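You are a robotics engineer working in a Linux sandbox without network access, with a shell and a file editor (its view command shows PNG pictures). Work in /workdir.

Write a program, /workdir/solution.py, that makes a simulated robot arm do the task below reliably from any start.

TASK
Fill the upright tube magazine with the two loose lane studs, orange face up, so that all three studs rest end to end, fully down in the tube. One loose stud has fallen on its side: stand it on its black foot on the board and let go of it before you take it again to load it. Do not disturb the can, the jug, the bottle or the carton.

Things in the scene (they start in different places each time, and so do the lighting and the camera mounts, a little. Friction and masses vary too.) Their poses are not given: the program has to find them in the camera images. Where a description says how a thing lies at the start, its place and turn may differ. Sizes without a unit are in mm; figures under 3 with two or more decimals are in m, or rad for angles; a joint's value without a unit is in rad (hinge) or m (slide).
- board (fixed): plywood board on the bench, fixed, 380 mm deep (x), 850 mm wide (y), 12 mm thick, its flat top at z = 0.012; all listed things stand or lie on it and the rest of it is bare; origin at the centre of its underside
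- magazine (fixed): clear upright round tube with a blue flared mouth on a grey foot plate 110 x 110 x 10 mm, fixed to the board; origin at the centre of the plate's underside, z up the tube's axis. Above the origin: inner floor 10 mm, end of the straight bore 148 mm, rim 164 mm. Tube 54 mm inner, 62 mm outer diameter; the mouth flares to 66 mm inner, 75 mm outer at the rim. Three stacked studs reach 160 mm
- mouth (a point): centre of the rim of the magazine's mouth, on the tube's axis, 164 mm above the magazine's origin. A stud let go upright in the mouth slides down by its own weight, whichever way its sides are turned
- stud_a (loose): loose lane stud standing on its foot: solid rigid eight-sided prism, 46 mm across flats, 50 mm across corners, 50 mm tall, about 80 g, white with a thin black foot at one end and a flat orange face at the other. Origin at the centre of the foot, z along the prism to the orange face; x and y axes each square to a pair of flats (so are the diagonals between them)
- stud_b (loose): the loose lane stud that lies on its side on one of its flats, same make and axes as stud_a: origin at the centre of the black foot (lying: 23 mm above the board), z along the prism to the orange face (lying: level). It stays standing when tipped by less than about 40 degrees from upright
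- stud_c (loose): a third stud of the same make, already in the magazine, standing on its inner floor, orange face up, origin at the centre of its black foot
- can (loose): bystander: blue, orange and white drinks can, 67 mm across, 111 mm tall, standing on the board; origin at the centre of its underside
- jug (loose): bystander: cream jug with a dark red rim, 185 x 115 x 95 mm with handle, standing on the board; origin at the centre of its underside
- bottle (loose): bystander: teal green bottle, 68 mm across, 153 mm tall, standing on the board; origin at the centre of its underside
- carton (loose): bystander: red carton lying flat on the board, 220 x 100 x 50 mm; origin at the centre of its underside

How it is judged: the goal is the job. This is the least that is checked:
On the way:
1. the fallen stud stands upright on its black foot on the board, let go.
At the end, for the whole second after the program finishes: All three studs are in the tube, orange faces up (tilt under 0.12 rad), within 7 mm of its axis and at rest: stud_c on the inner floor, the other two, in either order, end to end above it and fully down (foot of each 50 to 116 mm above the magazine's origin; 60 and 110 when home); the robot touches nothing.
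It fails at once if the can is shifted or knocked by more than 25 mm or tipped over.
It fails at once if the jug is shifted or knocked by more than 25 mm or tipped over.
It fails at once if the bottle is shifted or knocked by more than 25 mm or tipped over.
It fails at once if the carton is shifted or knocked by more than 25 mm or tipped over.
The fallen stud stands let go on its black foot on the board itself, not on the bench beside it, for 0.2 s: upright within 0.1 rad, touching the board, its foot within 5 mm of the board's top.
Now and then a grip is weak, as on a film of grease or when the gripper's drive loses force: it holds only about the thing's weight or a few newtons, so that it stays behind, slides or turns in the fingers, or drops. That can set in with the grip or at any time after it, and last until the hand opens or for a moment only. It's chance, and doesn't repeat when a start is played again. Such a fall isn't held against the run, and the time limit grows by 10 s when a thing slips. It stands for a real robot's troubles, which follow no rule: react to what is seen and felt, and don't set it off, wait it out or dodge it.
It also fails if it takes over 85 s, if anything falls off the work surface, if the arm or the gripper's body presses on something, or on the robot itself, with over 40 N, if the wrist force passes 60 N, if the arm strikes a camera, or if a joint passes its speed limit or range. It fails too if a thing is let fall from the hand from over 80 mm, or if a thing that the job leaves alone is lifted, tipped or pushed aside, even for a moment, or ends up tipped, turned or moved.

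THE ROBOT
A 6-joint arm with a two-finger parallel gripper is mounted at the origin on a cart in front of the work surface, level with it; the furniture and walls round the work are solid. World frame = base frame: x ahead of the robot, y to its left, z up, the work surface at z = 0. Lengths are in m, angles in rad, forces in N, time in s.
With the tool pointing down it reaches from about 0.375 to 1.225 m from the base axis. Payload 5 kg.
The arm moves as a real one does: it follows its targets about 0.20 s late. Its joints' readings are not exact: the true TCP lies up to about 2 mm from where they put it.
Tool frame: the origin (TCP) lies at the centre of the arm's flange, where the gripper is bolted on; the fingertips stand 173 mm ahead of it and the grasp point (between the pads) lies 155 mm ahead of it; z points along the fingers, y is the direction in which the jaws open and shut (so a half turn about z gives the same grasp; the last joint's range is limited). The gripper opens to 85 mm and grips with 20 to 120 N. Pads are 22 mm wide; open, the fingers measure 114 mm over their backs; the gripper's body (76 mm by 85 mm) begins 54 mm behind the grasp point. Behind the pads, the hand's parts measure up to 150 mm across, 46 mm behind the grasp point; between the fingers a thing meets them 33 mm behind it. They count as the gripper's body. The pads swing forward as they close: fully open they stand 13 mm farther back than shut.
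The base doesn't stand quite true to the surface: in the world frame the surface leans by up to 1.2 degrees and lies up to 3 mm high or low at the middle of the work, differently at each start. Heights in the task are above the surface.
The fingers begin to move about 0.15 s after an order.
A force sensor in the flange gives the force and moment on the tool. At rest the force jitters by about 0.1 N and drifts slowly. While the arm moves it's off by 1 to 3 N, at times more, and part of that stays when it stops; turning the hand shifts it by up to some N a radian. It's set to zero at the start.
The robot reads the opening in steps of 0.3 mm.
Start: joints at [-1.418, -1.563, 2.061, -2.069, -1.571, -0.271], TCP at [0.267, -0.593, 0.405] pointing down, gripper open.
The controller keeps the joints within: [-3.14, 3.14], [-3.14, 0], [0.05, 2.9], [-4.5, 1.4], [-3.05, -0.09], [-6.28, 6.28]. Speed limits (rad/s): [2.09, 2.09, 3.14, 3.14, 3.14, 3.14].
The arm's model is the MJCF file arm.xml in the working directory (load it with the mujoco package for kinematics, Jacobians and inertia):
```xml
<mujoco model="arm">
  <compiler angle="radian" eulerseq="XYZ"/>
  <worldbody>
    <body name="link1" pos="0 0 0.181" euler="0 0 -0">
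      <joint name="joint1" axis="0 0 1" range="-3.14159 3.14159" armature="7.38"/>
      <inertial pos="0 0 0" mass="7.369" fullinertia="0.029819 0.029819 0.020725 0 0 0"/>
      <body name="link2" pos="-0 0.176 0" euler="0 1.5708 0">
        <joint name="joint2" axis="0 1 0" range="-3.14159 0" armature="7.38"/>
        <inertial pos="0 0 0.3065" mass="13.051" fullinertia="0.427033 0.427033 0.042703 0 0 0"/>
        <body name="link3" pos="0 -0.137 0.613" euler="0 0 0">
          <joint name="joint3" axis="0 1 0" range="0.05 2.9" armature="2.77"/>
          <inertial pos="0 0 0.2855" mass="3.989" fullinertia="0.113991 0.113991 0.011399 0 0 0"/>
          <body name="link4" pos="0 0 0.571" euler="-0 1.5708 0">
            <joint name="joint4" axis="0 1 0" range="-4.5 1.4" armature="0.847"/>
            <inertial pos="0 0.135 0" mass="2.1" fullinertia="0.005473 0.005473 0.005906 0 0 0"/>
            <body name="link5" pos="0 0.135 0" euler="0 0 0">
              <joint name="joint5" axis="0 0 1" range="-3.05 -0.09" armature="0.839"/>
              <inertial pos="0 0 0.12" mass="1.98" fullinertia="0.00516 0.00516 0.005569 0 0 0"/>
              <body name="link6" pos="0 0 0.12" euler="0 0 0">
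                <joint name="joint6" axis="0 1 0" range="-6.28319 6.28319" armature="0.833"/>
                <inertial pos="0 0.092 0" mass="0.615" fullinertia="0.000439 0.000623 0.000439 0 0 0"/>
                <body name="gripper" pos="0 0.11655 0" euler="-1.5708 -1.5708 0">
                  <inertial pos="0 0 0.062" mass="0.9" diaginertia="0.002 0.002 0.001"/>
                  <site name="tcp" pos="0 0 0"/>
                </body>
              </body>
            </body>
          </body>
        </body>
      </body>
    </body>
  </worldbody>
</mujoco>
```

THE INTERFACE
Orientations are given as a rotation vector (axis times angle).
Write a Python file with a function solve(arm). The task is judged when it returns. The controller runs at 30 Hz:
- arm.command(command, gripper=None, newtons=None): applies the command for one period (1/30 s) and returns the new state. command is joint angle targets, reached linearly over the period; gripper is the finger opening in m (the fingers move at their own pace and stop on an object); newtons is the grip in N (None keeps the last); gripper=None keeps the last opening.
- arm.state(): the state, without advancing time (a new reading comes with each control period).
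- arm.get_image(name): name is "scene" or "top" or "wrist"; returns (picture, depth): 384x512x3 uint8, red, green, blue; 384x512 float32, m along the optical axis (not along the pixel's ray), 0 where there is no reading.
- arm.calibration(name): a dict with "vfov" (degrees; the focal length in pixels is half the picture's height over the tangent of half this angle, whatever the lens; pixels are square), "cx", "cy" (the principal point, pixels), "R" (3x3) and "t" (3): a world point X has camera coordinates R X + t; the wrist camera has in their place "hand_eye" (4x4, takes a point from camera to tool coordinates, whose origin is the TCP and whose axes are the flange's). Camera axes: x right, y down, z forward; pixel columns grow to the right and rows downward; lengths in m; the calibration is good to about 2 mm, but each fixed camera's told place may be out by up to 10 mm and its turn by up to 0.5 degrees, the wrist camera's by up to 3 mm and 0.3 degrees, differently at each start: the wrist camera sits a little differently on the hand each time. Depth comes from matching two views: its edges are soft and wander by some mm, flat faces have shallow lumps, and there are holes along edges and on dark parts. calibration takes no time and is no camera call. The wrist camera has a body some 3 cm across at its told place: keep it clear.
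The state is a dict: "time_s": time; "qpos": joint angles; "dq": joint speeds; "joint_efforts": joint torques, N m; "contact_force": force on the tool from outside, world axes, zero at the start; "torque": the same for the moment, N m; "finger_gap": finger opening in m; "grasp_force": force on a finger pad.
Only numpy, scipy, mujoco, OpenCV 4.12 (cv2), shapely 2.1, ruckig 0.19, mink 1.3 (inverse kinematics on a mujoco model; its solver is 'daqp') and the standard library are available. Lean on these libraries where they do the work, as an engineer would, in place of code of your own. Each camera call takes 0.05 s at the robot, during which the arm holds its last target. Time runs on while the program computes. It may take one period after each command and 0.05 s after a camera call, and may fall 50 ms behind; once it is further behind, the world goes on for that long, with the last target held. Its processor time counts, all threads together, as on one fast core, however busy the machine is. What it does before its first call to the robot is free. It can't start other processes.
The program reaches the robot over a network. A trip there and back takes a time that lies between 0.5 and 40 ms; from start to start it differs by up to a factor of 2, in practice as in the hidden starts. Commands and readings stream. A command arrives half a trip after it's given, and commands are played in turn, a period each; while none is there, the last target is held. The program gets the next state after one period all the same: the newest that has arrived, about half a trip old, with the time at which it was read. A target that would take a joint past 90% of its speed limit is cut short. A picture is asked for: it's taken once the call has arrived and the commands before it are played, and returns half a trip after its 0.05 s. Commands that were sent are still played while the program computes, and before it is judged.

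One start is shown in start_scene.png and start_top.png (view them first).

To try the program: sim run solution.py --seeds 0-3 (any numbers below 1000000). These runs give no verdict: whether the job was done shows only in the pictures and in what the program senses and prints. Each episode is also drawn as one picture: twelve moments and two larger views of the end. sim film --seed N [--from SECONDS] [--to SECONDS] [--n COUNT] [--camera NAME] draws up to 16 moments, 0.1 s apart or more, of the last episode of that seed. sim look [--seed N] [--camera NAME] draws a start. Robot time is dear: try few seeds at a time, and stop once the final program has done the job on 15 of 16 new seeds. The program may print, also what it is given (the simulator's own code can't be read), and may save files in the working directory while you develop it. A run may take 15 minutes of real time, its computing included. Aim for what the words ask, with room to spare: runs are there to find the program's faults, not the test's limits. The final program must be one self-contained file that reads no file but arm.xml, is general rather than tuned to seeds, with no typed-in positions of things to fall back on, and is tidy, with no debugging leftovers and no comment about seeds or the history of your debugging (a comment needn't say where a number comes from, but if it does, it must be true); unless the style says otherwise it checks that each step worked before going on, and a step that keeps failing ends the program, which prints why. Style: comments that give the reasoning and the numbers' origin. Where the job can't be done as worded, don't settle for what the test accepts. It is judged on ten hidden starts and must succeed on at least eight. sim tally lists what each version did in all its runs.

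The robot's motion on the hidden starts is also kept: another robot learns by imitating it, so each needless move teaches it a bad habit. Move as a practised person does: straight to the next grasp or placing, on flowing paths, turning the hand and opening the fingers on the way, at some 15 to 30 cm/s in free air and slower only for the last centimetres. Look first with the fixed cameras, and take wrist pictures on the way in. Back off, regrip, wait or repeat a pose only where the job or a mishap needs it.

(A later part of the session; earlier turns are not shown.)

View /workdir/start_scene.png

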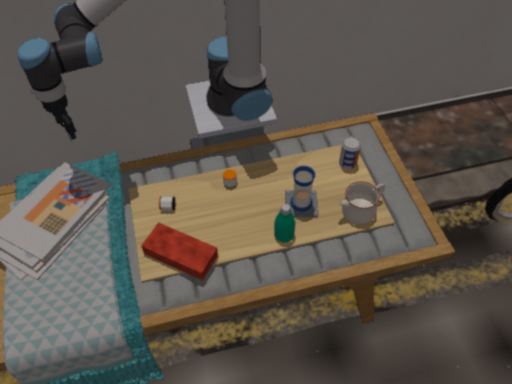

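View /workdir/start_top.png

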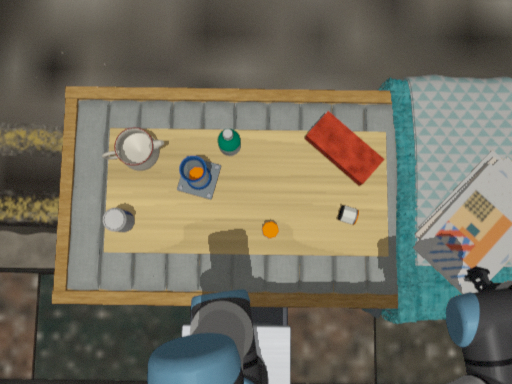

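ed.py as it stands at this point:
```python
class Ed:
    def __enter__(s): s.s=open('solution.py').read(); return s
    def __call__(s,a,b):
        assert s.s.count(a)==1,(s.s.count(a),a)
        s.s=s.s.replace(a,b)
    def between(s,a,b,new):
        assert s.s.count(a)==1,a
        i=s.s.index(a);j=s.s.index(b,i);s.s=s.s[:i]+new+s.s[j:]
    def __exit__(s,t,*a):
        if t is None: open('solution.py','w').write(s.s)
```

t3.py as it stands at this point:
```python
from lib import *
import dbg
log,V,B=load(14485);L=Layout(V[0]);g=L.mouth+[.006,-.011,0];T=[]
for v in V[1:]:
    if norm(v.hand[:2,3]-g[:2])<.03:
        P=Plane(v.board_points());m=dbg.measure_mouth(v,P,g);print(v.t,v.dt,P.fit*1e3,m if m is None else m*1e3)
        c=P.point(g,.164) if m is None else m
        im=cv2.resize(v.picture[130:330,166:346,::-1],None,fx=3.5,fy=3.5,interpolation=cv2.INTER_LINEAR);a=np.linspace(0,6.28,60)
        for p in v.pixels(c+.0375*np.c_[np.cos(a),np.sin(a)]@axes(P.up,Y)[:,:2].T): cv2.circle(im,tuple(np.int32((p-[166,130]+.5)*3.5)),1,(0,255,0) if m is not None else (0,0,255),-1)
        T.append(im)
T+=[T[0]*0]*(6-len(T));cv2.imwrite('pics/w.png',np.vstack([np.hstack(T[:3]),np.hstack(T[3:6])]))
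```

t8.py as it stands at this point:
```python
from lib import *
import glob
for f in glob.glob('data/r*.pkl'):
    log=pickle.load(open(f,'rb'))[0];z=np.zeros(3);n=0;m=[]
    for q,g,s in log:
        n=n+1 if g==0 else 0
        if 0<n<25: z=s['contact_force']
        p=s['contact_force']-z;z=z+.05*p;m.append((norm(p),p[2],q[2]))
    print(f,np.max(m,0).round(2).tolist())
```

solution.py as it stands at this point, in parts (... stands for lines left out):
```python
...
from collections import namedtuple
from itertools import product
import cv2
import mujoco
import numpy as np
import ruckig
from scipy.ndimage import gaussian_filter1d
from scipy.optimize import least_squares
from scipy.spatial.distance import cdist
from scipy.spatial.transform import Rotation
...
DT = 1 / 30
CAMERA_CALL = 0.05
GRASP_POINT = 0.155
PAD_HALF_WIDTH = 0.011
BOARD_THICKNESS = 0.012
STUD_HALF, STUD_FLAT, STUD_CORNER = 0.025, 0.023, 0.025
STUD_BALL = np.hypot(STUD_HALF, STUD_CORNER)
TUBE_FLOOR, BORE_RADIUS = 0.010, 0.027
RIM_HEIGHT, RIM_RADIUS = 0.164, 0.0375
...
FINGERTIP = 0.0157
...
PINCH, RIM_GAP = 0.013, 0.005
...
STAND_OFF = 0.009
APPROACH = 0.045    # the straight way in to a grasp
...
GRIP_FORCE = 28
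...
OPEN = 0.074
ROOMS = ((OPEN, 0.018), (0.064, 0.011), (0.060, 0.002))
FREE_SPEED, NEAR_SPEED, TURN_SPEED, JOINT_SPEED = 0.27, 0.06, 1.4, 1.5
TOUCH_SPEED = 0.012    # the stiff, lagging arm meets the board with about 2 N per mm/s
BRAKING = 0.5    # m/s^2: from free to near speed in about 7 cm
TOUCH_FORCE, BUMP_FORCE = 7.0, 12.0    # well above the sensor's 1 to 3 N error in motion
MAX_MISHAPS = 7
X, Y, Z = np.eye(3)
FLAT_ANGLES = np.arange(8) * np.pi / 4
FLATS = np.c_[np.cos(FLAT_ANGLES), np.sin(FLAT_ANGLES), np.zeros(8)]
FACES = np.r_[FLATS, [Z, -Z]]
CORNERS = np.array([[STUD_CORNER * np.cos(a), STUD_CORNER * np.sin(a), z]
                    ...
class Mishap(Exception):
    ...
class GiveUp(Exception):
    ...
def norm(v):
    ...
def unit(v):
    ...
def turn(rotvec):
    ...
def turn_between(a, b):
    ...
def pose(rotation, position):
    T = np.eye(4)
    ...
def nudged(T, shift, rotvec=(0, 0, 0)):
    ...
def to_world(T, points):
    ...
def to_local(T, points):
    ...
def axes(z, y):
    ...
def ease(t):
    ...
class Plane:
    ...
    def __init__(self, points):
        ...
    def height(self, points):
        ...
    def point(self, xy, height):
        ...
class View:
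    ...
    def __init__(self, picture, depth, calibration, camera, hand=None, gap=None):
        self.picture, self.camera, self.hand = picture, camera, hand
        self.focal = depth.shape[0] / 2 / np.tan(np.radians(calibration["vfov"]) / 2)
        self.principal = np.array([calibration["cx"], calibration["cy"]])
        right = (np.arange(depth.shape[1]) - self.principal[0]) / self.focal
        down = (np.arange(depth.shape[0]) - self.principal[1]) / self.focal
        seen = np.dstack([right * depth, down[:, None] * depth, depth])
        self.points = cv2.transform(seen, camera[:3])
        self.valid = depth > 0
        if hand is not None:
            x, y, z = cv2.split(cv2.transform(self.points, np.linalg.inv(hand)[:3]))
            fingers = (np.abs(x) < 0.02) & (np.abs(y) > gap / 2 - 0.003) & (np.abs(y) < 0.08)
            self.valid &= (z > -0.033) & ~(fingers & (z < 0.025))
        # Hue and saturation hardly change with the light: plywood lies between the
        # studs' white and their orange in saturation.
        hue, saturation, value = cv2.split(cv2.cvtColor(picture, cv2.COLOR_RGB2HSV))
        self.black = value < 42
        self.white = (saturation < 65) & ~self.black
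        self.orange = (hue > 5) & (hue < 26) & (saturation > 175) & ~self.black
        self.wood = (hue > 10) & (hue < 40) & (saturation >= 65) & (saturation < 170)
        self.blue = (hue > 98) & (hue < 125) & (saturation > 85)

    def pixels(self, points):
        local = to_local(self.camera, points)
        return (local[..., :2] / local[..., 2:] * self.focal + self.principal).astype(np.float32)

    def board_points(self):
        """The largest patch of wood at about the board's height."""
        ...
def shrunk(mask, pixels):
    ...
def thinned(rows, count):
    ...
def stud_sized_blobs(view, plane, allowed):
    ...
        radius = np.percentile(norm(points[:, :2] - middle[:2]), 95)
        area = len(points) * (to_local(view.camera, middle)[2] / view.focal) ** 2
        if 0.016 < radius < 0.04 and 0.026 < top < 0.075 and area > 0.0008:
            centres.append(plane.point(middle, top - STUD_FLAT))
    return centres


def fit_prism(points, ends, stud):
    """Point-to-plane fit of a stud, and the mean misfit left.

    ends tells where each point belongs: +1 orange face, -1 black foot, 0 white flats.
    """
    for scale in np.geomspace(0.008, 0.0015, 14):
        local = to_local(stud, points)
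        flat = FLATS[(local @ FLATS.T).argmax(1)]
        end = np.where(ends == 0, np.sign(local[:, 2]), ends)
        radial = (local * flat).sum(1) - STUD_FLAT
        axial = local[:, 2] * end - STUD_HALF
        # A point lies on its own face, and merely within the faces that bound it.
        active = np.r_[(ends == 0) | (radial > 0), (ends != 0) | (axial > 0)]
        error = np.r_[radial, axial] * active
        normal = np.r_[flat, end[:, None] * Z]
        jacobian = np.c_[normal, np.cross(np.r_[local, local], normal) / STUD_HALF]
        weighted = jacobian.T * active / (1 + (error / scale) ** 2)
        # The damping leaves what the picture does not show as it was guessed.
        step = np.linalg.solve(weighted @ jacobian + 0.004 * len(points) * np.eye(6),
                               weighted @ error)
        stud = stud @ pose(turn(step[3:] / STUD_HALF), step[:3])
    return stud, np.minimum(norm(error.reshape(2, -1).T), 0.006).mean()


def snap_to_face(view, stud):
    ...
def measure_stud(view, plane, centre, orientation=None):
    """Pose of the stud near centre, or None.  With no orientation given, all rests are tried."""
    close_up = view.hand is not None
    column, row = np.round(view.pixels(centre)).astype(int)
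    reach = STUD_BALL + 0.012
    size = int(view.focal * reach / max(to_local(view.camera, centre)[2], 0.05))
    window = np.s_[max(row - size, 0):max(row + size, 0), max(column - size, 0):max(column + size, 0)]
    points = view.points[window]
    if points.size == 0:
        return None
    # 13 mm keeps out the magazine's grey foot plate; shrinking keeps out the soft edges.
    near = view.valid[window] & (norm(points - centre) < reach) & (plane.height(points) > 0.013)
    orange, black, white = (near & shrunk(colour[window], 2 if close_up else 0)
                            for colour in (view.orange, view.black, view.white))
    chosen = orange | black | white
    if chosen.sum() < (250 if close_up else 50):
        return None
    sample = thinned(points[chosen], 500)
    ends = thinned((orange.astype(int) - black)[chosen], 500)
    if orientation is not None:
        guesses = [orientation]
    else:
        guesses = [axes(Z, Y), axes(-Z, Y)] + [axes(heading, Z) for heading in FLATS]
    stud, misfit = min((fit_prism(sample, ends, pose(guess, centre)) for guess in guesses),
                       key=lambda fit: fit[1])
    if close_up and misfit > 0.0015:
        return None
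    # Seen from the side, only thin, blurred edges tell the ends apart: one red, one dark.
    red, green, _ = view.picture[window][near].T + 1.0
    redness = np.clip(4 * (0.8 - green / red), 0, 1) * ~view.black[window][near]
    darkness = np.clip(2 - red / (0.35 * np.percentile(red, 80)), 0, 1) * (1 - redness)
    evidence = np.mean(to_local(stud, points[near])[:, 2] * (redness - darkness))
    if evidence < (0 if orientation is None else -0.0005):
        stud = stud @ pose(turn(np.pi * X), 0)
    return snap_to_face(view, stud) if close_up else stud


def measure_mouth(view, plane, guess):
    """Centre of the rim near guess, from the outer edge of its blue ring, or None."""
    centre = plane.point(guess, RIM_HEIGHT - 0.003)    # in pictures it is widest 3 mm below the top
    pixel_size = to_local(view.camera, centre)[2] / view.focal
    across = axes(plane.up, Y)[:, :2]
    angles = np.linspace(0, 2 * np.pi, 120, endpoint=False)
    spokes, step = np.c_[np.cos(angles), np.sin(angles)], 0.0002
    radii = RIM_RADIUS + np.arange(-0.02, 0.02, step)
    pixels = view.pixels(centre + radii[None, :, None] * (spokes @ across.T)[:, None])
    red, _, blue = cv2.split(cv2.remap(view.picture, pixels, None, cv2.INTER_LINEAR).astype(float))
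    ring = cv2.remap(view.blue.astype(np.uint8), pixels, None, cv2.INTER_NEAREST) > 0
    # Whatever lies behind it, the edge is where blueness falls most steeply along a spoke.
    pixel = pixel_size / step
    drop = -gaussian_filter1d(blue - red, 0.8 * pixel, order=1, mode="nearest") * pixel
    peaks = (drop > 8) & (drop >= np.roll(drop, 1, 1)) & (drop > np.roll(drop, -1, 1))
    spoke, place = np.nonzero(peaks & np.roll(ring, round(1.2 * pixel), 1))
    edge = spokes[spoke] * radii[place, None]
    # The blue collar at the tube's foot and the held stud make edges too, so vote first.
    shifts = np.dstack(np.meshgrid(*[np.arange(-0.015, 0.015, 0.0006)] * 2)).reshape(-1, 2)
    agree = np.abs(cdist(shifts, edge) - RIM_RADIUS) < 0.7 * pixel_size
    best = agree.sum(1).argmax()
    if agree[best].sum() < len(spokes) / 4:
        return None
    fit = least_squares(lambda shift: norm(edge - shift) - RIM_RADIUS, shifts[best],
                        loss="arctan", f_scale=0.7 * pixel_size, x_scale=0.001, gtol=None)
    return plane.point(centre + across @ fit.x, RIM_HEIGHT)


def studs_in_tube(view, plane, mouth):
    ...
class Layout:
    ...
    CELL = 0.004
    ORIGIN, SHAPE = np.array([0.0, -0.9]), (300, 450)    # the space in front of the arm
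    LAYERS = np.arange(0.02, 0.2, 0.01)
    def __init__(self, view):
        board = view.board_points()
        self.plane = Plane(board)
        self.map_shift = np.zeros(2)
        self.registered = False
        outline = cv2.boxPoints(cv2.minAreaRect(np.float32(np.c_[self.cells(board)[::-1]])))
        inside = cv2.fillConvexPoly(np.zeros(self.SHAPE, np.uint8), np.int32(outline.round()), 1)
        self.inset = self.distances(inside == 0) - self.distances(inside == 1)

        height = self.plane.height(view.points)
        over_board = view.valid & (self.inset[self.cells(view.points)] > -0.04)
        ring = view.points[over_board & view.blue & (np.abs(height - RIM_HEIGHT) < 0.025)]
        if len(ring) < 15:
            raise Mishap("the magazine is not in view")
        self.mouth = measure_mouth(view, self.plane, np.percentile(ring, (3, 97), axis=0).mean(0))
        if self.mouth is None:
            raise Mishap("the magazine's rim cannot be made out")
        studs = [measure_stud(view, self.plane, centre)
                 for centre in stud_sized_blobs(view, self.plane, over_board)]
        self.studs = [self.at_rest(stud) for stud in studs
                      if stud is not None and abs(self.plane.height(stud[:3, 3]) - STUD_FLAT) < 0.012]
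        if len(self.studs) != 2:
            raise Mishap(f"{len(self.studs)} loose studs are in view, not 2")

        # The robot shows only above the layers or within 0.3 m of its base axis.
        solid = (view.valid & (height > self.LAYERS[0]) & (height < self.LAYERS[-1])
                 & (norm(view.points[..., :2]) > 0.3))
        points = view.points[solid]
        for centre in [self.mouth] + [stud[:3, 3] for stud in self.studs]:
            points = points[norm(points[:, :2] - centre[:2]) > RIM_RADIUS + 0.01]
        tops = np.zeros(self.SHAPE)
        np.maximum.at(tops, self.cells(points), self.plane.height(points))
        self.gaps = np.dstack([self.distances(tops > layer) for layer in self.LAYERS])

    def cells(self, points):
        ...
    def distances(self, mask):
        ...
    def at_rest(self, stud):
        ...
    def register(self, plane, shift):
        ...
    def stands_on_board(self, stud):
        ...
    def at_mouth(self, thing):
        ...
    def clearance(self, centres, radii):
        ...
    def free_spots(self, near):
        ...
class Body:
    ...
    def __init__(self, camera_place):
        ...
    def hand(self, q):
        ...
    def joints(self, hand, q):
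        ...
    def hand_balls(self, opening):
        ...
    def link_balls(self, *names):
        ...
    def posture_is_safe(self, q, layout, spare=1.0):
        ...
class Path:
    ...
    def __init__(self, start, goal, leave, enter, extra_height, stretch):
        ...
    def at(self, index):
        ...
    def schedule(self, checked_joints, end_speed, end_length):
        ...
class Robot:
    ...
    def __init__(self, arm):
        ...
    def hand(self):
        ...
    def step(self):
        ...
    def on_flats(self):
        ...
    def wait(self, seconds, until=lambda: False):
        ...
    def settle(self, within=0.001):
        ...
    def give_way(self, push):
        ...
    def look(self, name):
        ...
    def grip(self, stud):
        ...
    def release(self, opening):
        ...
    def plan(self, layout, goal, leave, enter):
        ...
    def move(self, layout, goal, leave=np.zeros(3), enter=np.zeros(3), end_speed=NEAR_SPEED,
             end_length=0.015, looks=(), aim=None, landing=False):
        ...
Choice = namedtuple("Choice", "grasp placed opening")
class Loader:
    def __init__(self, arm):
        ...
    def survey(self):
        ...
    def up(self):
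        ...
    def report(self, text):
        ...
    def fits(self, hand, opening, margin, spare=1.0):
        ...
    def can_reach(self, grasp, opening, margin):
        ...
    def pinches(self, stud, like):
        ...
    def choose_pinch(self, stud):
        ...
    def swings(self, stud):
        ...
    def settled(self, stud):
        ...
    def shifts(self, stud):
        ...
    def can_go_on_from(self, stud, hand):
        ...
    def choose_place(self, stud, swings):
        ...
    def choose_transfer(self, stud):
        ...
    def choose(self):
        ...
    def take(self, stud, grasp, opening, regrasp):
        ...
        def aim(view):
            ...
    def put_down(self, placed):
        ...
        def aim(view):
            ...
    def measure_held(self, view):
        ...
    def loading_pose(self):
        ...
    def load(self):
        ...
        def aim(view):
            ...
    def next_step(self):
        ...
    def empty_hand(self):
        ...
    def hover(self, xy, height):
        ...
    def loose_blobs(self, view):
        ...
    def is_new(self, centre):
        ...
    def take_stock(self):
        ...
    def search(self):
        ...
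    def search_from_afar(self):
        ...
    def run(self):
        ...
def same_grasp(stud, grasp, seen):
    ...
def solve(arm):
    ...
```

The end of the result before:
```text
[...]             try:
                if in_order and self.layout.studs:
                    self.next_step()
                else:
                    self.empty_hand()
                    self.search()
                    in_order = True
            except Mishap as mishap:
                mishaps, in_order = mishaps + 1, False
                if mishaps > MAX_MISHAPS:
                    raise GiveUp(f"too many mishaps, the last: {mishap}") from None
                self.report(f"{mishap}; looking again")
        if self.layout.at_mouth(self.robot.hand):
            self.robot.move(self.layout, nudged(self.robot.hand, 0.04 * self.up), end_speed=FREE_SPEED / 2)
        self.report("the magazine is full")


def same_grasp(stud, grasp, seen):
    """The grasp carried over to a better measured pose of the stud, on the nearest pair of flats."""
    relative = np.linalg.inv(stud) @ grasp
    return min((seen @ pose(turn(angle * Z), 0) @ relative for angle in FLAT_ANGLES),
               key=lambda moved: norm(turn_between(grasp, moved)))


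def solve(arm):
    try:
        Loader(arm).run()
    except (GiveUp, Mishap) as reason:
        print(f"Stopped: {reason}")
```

```bash
cd /workdir; sim run solution.py --seeds 100-107
```

```text
seed 100: ran (19.72 s, 0.21 s of it while the program computed)
  peaks (forces smoothed over 0.04 s; joint_speed as a share of its limit): {'wrist_N': 8.43, 'joint_speed': 0.39}
  printed:
      7.1 s: 2 studs are down in the tube
     13.2 s: stud stands on the board, let go
     17.8 s: 3 studs are down in the tube
     18.4 s: the magazine is full
seed 101: ran (19.8 s, 0.15 s of it while the program computed)
  peaks (forces smoothed over 0.04 s; joint_speed as a share of its limit): {'wrist_N': 8.46, 'joint_speed': 0.39}
  printed:
      7.0 s: 2 studs are down in the tube
     13.3 s: stud stands on the board, let go
     17.9 s: 3 studs are down in the tube
     18.5 s: the magazine is full
seed 102: ran (21.97 s, 0.23 s of it while the program computed)
  peaks (forces smoothed over 0.04 s; joint_speed as a share of its limit): {'wrist_N': 7.47, 'joint_speed': 0.43}
  printed:
      7.3 s: 2 studs are down in the tube
     14.3 s: stud stands on the board, let go
     20.0 s: 3 studs are down in the tube
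     20.6 s: the magazine is full
seed 103: ran (27.42 s, 0.3 s of it while the program computed)
  peaks (forces smoothed over 0.04 s; joint_speed as a share of its limit): {'wrist_N': 10.4, 'joint_speed': 0.38}
  printed:
      4.6 s: the stud slipped out of the fingers; looking again
     14.2 s: 2 studs are down in the tube
     20.6 s: stud stands on the board, let go
     25.5 s: 3 studs are down in the tube
     26.1 s: the magazine is full
seed 104: ran (25.42 s, 0.27 s of it while the program computed)
  peaks (forces smoothed over 0.04 s; joint_speed as a share of its limit): {'wrist_N': 7.01, 'joint_speed': 0.38}
  printed:
      7.5 s: 2 studs are down in the tube
     11.4 s: the stud slipped out of the fingers; looking again
     18.4 s: stud stands on the board, let go
     23.5 s: 3 studs are down in the tube
     24.1 s: the magazine is full
seed 105: ran (25.09 s, 0.61 s of it while the program computed)
  peaks (forces smoothed over 0.04 s; joint_speed as a share of its limit): {'wrist_N': 6.94, 'joint_speed': 0.47}
  printed:
      7.5 s: 2 studs are down in the tube
     13.0 s: stud laid down for a better grasp
     18.1 s: stud stands on the board, let go
     23.2 s: 3 studs are down in the tube
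     23.8 s: the magazine is full
seed 106: ran (37.18 s, 0.4 s of it while the program computed)
  peaks (forces smoothed over 0.04 s; joint_speed as a share of its limit): {'wrist_N': 8.44, 'joint_speed': 0.4}
  printed:
      6.3 s: the mouth is not seen under the stud; looking again
      9.7 s: stud stands on the board, let go
     15.8 s: 2 studs are down in the tube
     22.2 s: stud stands on the board, let go
     25.9 s: the mouth is not seen under the stud; looking again
     29.4 s: stud stands on the board, let go
     35.2 s: 3 studs are down in the tube
     35.9 s: the magazine is full
seed 107: ran (21.56 s, 0.26 s of it while the program computed)
  peaks (forces smoothed over 0.04 s; joint_speed as a share of its limit): {'wrist_N': 7.16, 'joint_speed': 0.47}
  printed:
      7.6 s: 2 studs are down in the tube
     14.4 s: stud stands on the board, let go
     19.6 s: 3 studs are down in the tube
     20.2 s: the magazine is full
seed 100 drawn, picture: /workdir/pics/film_38_100.png
seed 101 drawn, picture: /workdir/pics/film_38_101.png
seed 102 drawn, picture: /workdir/pics/film_38_102.png
seed 103 drawn, picture: /workdir/pics/film_38_103.png
seed 104 drawn, picture: /workdir/pics/film_38_104.png
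seed 105 drawn, picture: /workdir/pics/film_38_105.png
seed 106 drawn, picture: /workdir/pics/film_38_106.png
seed 107 drawn, picture: /workdir/pics/film_38_107.png
8 run
```

```bash
cd /workdir; cat solution.py devtail.py > dev.py; sim run dev.py --seeds 106 | tee o1; K=$(grep -o 'log [0-9]*' o1 | cut -c5-); python - <<'E'
open('dbg.py','w').write(open('solution.py').read().replace("    if agree[best].sum() <","    print(len(edge),agree[best].sum(),shifts[best]*1e3,end=' ')\n    if agree[best].sum() <"))
E
sed -i "s/load(14485)/load($K)/;s/+\[.006,-.011,0\]//" t3.py; python t3.py
```

View /workdir/pics/w.png

View /workdir/pics/film_38_105.png

```text
seed 106: ran (20.46 s, 0.22 s of it while the program computed)
  peaks (forces smoothed over 0.04 s; joint_speed as a share of its limit): {'wrist_N': 8.1, 'joint_speed': 0.4}
  printed:
          2.3 aim [2.4 3.5 4.3] [ 0.2 -0.2 -2.9] dist 100
          2.7 aim [1.9 3.6 4.5] [ 0.2 -0.2 -3.2] dist 41
          5.8 aim [ 0.1  1.6 -1.4] [0.4 0.  0. ] dist 65 held [-1.2 -0.1 28.1] [  -0.3   -0.3 -100. ]
      7.3 s: 2 studs are down in the tube
          9.2 aim [-0.3  3.   0.8] [ 0.1  0.7 -3.7] dist 96
          9.6 aim [-0.4  2.3 -0.1] [-0.2  1.8 -3.6] dist 42
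          12.1 aim [ 0.   0.  -0.1] [-0.   0.2  0. ] dist 23 held [-0.1  0.2  9.3] [ 70.6   0.4 -70.8]
     13.8 s: stud stands on the board, let go
          17.1 aim [ 0.9 -0.4  0. ] [-0.3  0.1 -0. ] dist 60 held [-0.7  0.2 27.6] [   0.3    0.5 -100. ]
     18.5 s: 3 studs are down in the tube
     19.1 s: the magazine is full
    log 496277
seed 106 drawn, picture: /workdir/pics/film_39_106.png
1 run
33 31 [1.8 6. ] 5.8 0.07500000000000018 [15.7 14.9  2.8] [613.  162.5 178.9]
79 55 [1.2 7.2] 7.275 0.07500000000000018 [15.6 15.1  3. ] [612.2 163.3 179. ]
45 38 [1.8 6.6] 17.0917 0.07499999999999929 [16.  13.4  2.8] [613.1 162.6 178.8]
56 46 [1.8 7.2] 18.5333 0.07499999999999929 [16.2 13.2  2.8] [612.8 163.7 179. ]
```

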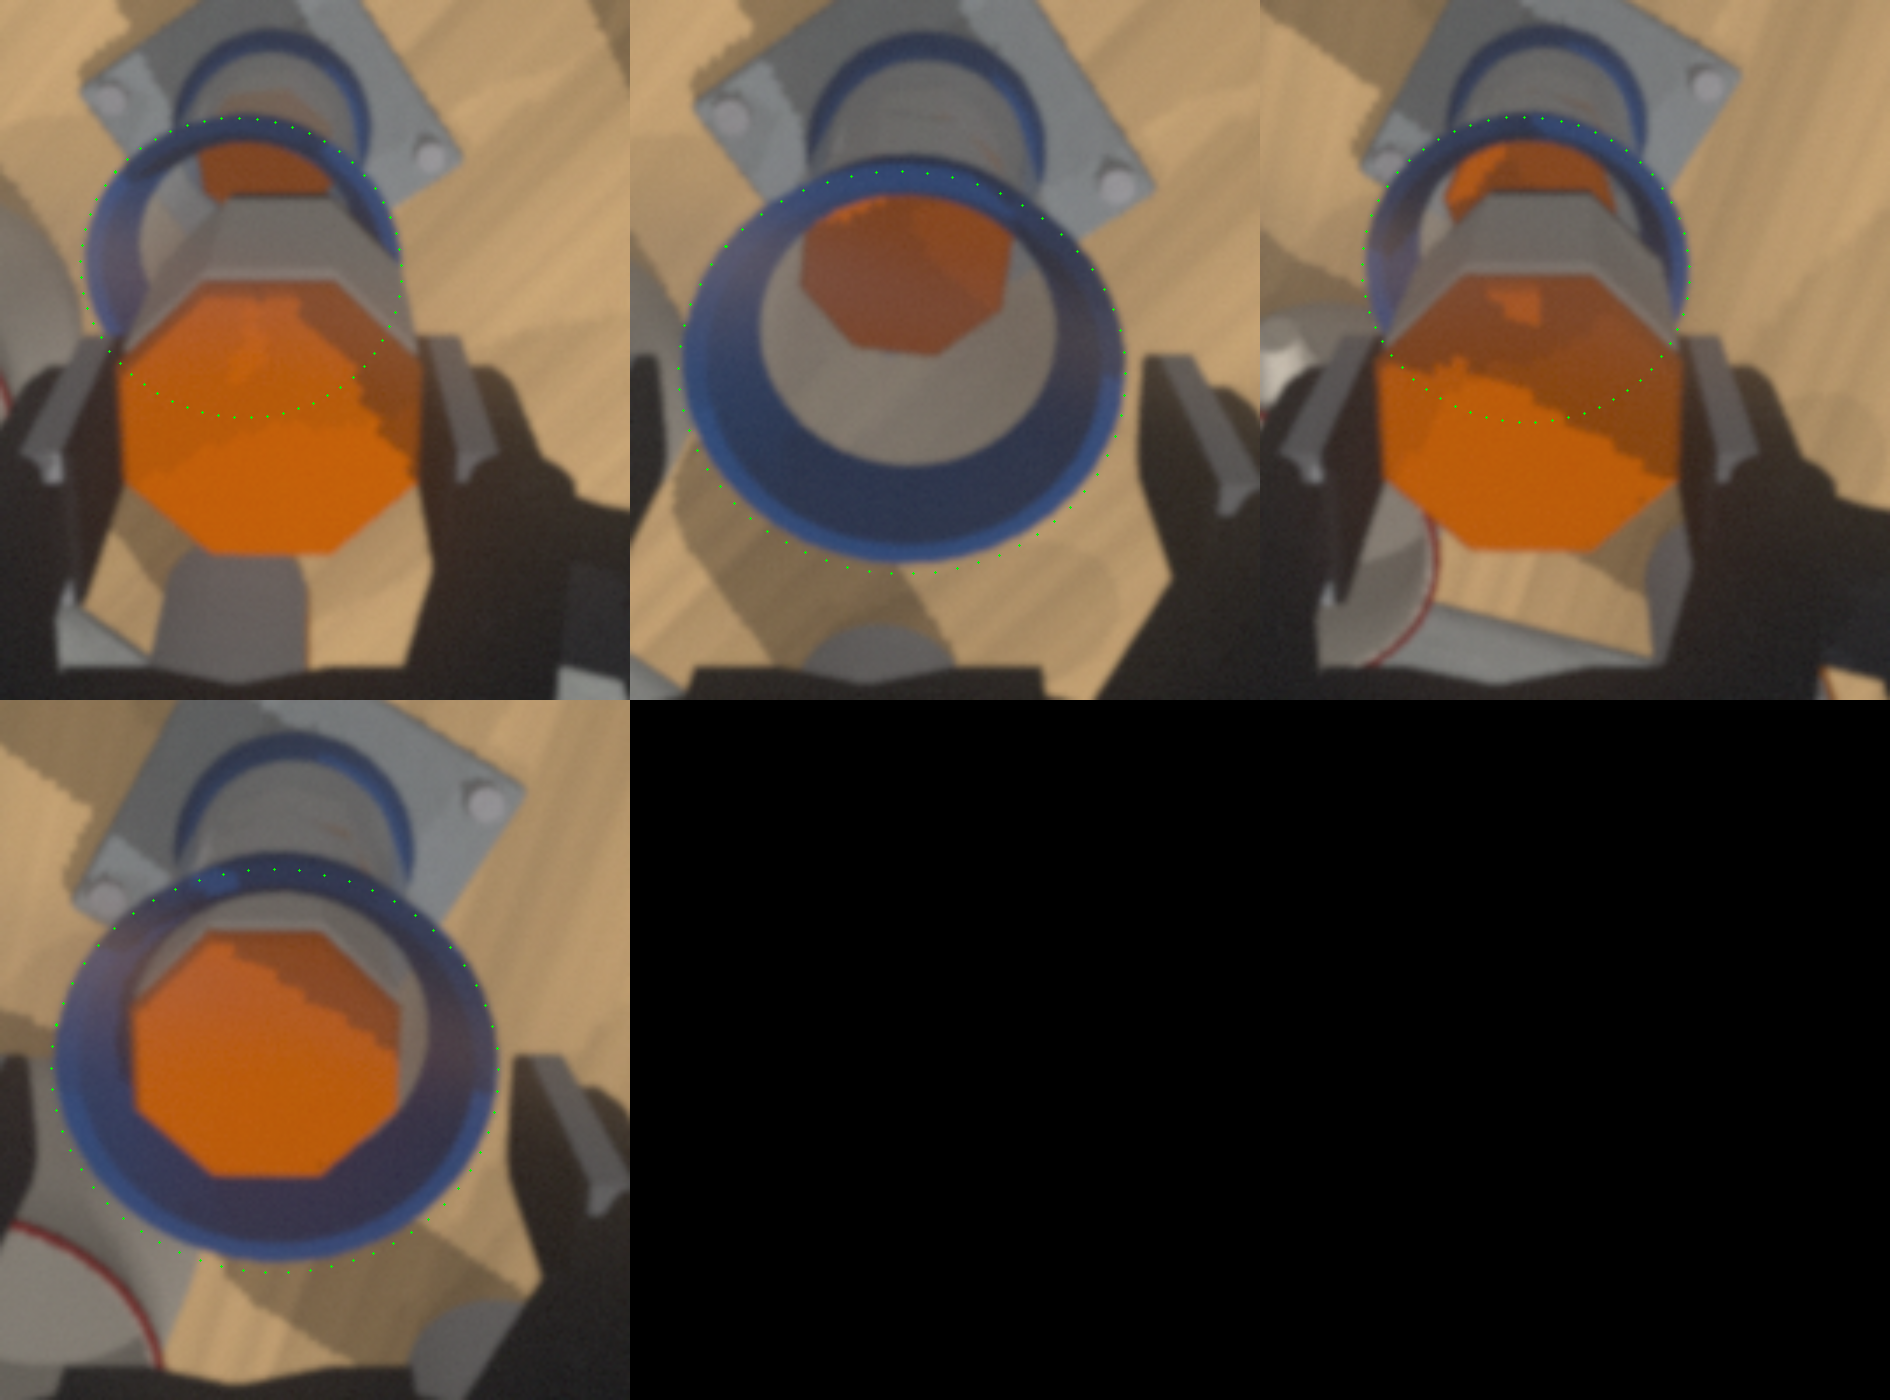

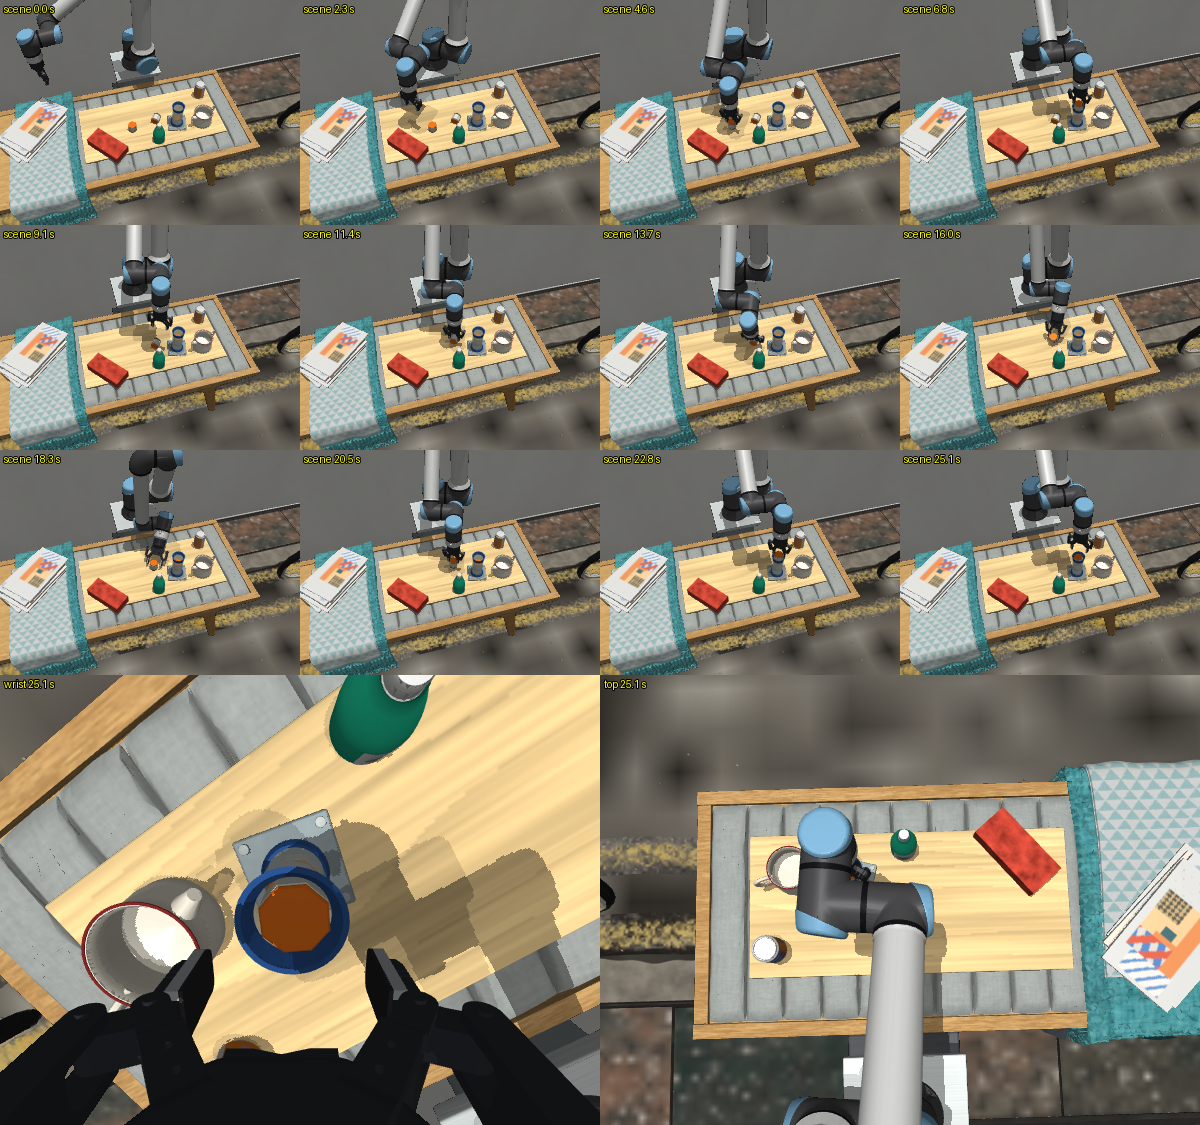

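```bash
cd /workdir; cp solution.py old.py; python - <<'E'
from ed import Ed
with Ed() as r:
    r.between("        # Hue and saturation hardly","    def pixels(",'''        # Colour ratios outlast shadow and a hazy lens: green over red is about 0.5 on a
        # stud's face and at least 0.8 on plywood.
        hue, saturation, value = cv2.split(cv2.cvtColor(picture, cv2.COLOR_RGB2HSV))
        red, green, blue = cv2.split(picture.astype(np.float32))
        self.black, self.dim = value < 42, value < 80
        self.white = (saturation < 65) & ~self.black
        self.orange = (hue > 5) & (hue < 26) & (green < 0.7 * red) & ~self.black
        self.wood = (hue > 10) & (hue < 40) & (saturation >= 65) & ~self.orange
        self.blue = (blue > 1.15 * red) & (blue > 1.1 * green)

''')
    r('''    ring = cv2.remap(view.blue.astype(np.uint8), pixels, None, cv2.INTER_NEAREST) > 0
''','')
    r("(drop > 8)","(drop > 4)")
    r("np.roll(ring, round(1.2 * pixel), 1)","np.roll(blue > red, round(max(1.2 * pixel, 0.002 / step)), 1)")
    r("def fit_prism(points, ends, stud):","def fit_prism(points, orange, black, dim, stud):")
    r("    ends tells where each point belongs: +1 orange face, -1 black foot, 0 white flats.","    Orange points belong on the face, black ones on the foot and white ones on the flats.\n    Dim ones may be a shaded flat or a hazy foot, whichever is nearer.")
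    r('''        end = np.where(ends == 0, np.sign(local[:, 2]), ends)
        radial = (local * flat).sum(1) - STUD_FLAT
''','''        radial = (local * flat).sum(1) - STUD_FLAT
        on_foot = black | (dim & (-local[:, 2] - STUD_HALF > radial))
        ends = np.select([orange, on_foot], [1, -1])
        end = np.where(ends == 0, np.sign(local[:, 2]), ends)
''')
    r('''    sample = thinned(points[chosen], 500)
    ends = thinned((orange.astype(int) - black)[chosen], 500)
''','''    sample = [thinned(layer[chosen], 500) for layer in (points, orange, black, view.dim[window])]
''')
    r("fit_prism(sample, ends, pose","fit_prism(*sample, pose")
    r('''        self.mouth = measure_mouth(view, self.plane, np.perc''','''        ring = ring[norm(ring - np.median(ring, axis=0)) < 2 * RIM_RADIUS]
        self.mouth = measure_mouth(view, self.plane, np.perc''')
E
cat > t9.py <<'E'
import pickle,glob,old,solution as N
from solution import *
np.set_printoptions(precision=1,suppress=True,linewidth=200)
def haze(im,a): return (cv2.GaussianBlur(im,(0,0),.01+2*a)*(1-a)+a*cv2.GaussianBlur(im,(0,0),20)).astype('u1')
R={}
def add(k,a,e): R.setdefault((k,a),[]).append(e)
for f in glob.glob('data/r*.pkl'):
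    log,pics,cal=pickle.load(open(f,'rb'));he=nudged(cal['wrist']['hand_eye'],-GRASP_POINT*Z);B=Body(he[:3,3]);c=cal['top'];C=np.linalg.inv(pose(c['R'],c['t']))
    im,d=pics[0][3];L=old.Layout(old.View(im,d,c,C))
    for a in (0,.2,.35):
        try:
            M=Layout(View(haze(im,a),d,c,C));add('topmouth',a,norm(M.mouth-L.mouth)*1e3)
            for s,t in zip(M.studs,L.studs): add('toppos',a,norm((s-t)[:3,3])*1e3);add('topdeg',a,57*norm((s-t)[:3,2]))
        except Mishap as e: print(f,a,e)
    for n,s0,s1,(im,d) in pics[1:]:
        if n!='wrist': continue
        age=.05/(s1['time_s']-s0['time_s']);h=B.hand(age*s0['qpos']+(1-age)*s1['qpos']);A=(d,cal[n],h@he,h,s1['finger_gap'])
        v=old.View(im,*A);P=Plane(v.board_points());held=.043<s1['finger_gap']<.05
        m=old.measure_mouth(v,P,L.mouth) if held and norm(h[:2,3]-L.mouth[:2])<.03 else None
        k=old.studs_in_tube(v,P,L.mouth) if not held and norm(h[:2,3]-L.mouth[:2])<.03 else None
        S=[old.measure_stud(v,P,x) for x in ([h[:3,3]+.02*h[:3,2]] if held else [x for x in stud_sized_blobs(v,P,True) if norm(x-h[:3,3])<.15])]
        for a in (0,.2,.35):
            w=View(haze(im,a),*A);Q=Plane(w.board_points())
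            if m is not None: x=measure_mouth(w,Q,L.mouth);add('mouth',a,99 if x is None else norm(x-m)*1e3)
            if k: add('count',a,99*(studs_in_tube(w,Q,L.mouth)!=k))
            for s in S:
                if s is None: continue
                for key,o in (('stud',s[:3,:3]),('free',None)):
                    x=measure_stud(w,Q,s[:3,3]+[.003,-.003,0],o);add(key,a,99 if x is None else norm((x-s)[:3,3])*1e3);add(key+'deg',a,99 if x is None else 57*norm((x-s)[:3,2]))
for k in sorted(R): print(k,len(R[k]),np.percentile(R[k],(50,90)),np.sort(R[k])[-6:])
E
OPENBLAS_NUM_THREADS=1 python t9.py
```

```text
data/r3272.pkl 0 1 loose studs are in view, not 2
data/r3272.pkl 0.2 1 loose studs are in view, not 2
data/r3272.pkl 0.35 1 loose studs are in view, not 2
data/r300521.pkl 0.2 1 loose studs are in view, not 2
data/r300521.pkl 0.35 1 loose studs are in view, not 2
data/r93512.pkl 0.2 1 loose studs are in view, not 2
data/r93512.pkl 0.35 1 loose studs are in view, not 2
data/r27462.pkl 0.35 1 loose studs are in view, not 2
data/r68866.pkl 0.35 1 loose studs are in view, not 2
data/r364614.pkl 0 1 loose studs are in view, not 2
data/r364614.pkl 0.2 1 loose studs are in view, not 2
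data/r364614.pkl 0.35 the magazine is not in view
('count', 0) 24 [0. 0.] [ 0  0  0  0  0 99]
('count', 0.2) 24 [0. 0.] [ 0  0  0  0  0 99]
('count', 0.35) 24 [0. 0.] [0 0 0 0 0 0]
('free', 0) 143 [0.1 0.3] [1.1 1.3 1.6 1.8 2.4 4.3]
('free', 0.2) 143 [0.1 0.7] [ 3.   4.   4.   4.7  5.6 10.8]
('free', 0.35) 143 [0.2 1.5] [ 8.2 10.2 50.  50.  50.  50. ]
('freedeg', 0) 143 [0.2 0.4] [0.5 0.6 0.6 0.6 1.8 3.5]
('freedeg', 0.2) 143 [0.3 0.6] [0.8 0.8 1.  1.  2.  8.5]
('freedeg', 0.35) 143 [0.3 0.9] [  1.6  19.5 114.  114.  114.  114. ]
('mouth', 0) 20 [0.  0.2] [0.1 0.1 0.1 0.2 0.3 0.4]
('mouth', 0.2) 20 [0.  0.2] [0.1 0.1 0.1 0.2 0.3 0.5]
('mouth', 0.35) 20 [0.1 0.2] [0.1 0.1 0.2 0.2 0.3 0.5]
('stud', 0) 143 [0.1 0.3] [1.3 1.6 1.8 2.4 2.4 4.3]
('stud', 0.2) 143 [0.1 0.4] [2.  2.3 2.4 2.9 3.  4. ]
('stud', 0.35) 143 [0.1 0.6] [2.5 2.9 3.4 4.4 8.1 8.1]
('studdeg', 0) 143 [0.2 0.5] [0.5 0.6 0.6 0.7 1.2 2. ]
('studdeg', 0.2) 143 [0.3 0.6] [0.7 0.8 0.8 1.  2.4 2.6]
('studdeg', 0.35) 143 [0.3 0.8] [1.3 1.3 1.3 1.4 1.4 1.6]
('topdeg', 0) 16 [0.1 0.6] [0.3 0.4 0.6 0.6 0.7 1. ]
('topdeg', 0.2) 12 [0.3 1.1] [0.4 0.6 0.7 0.8 1.1 2.6]
('topdeg', 0.35) 8 [0.2 3.1] [0.1 0.1 0.3 1.  3.  3.2]
('topmouth', 0) 8 [0.2 0.4] [0.1 0.1 0.2 0.3 0.4 0.4]
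('topmouth', 0.2) 6 [0.2 0.3] [0.  0.2 0.2 0.2 0.3 0.4]
('topmouth', 0.35) 4 [0.3 0.4] [0.2 0.3 0.3 0.4]
('toppos', 0) 16 [0.5 0.9] [0.7 0.7 0.8 0.9 0.9 1.8]
('toppos', 0.2) 12 [0.7 1.9] [0.7 1.3 1.4 1.5 1.9 2.7]
('toppos', 0.35) 8 [1.4 3.2] [1.  1.2 1.6 1.7 3.  3.7]
```

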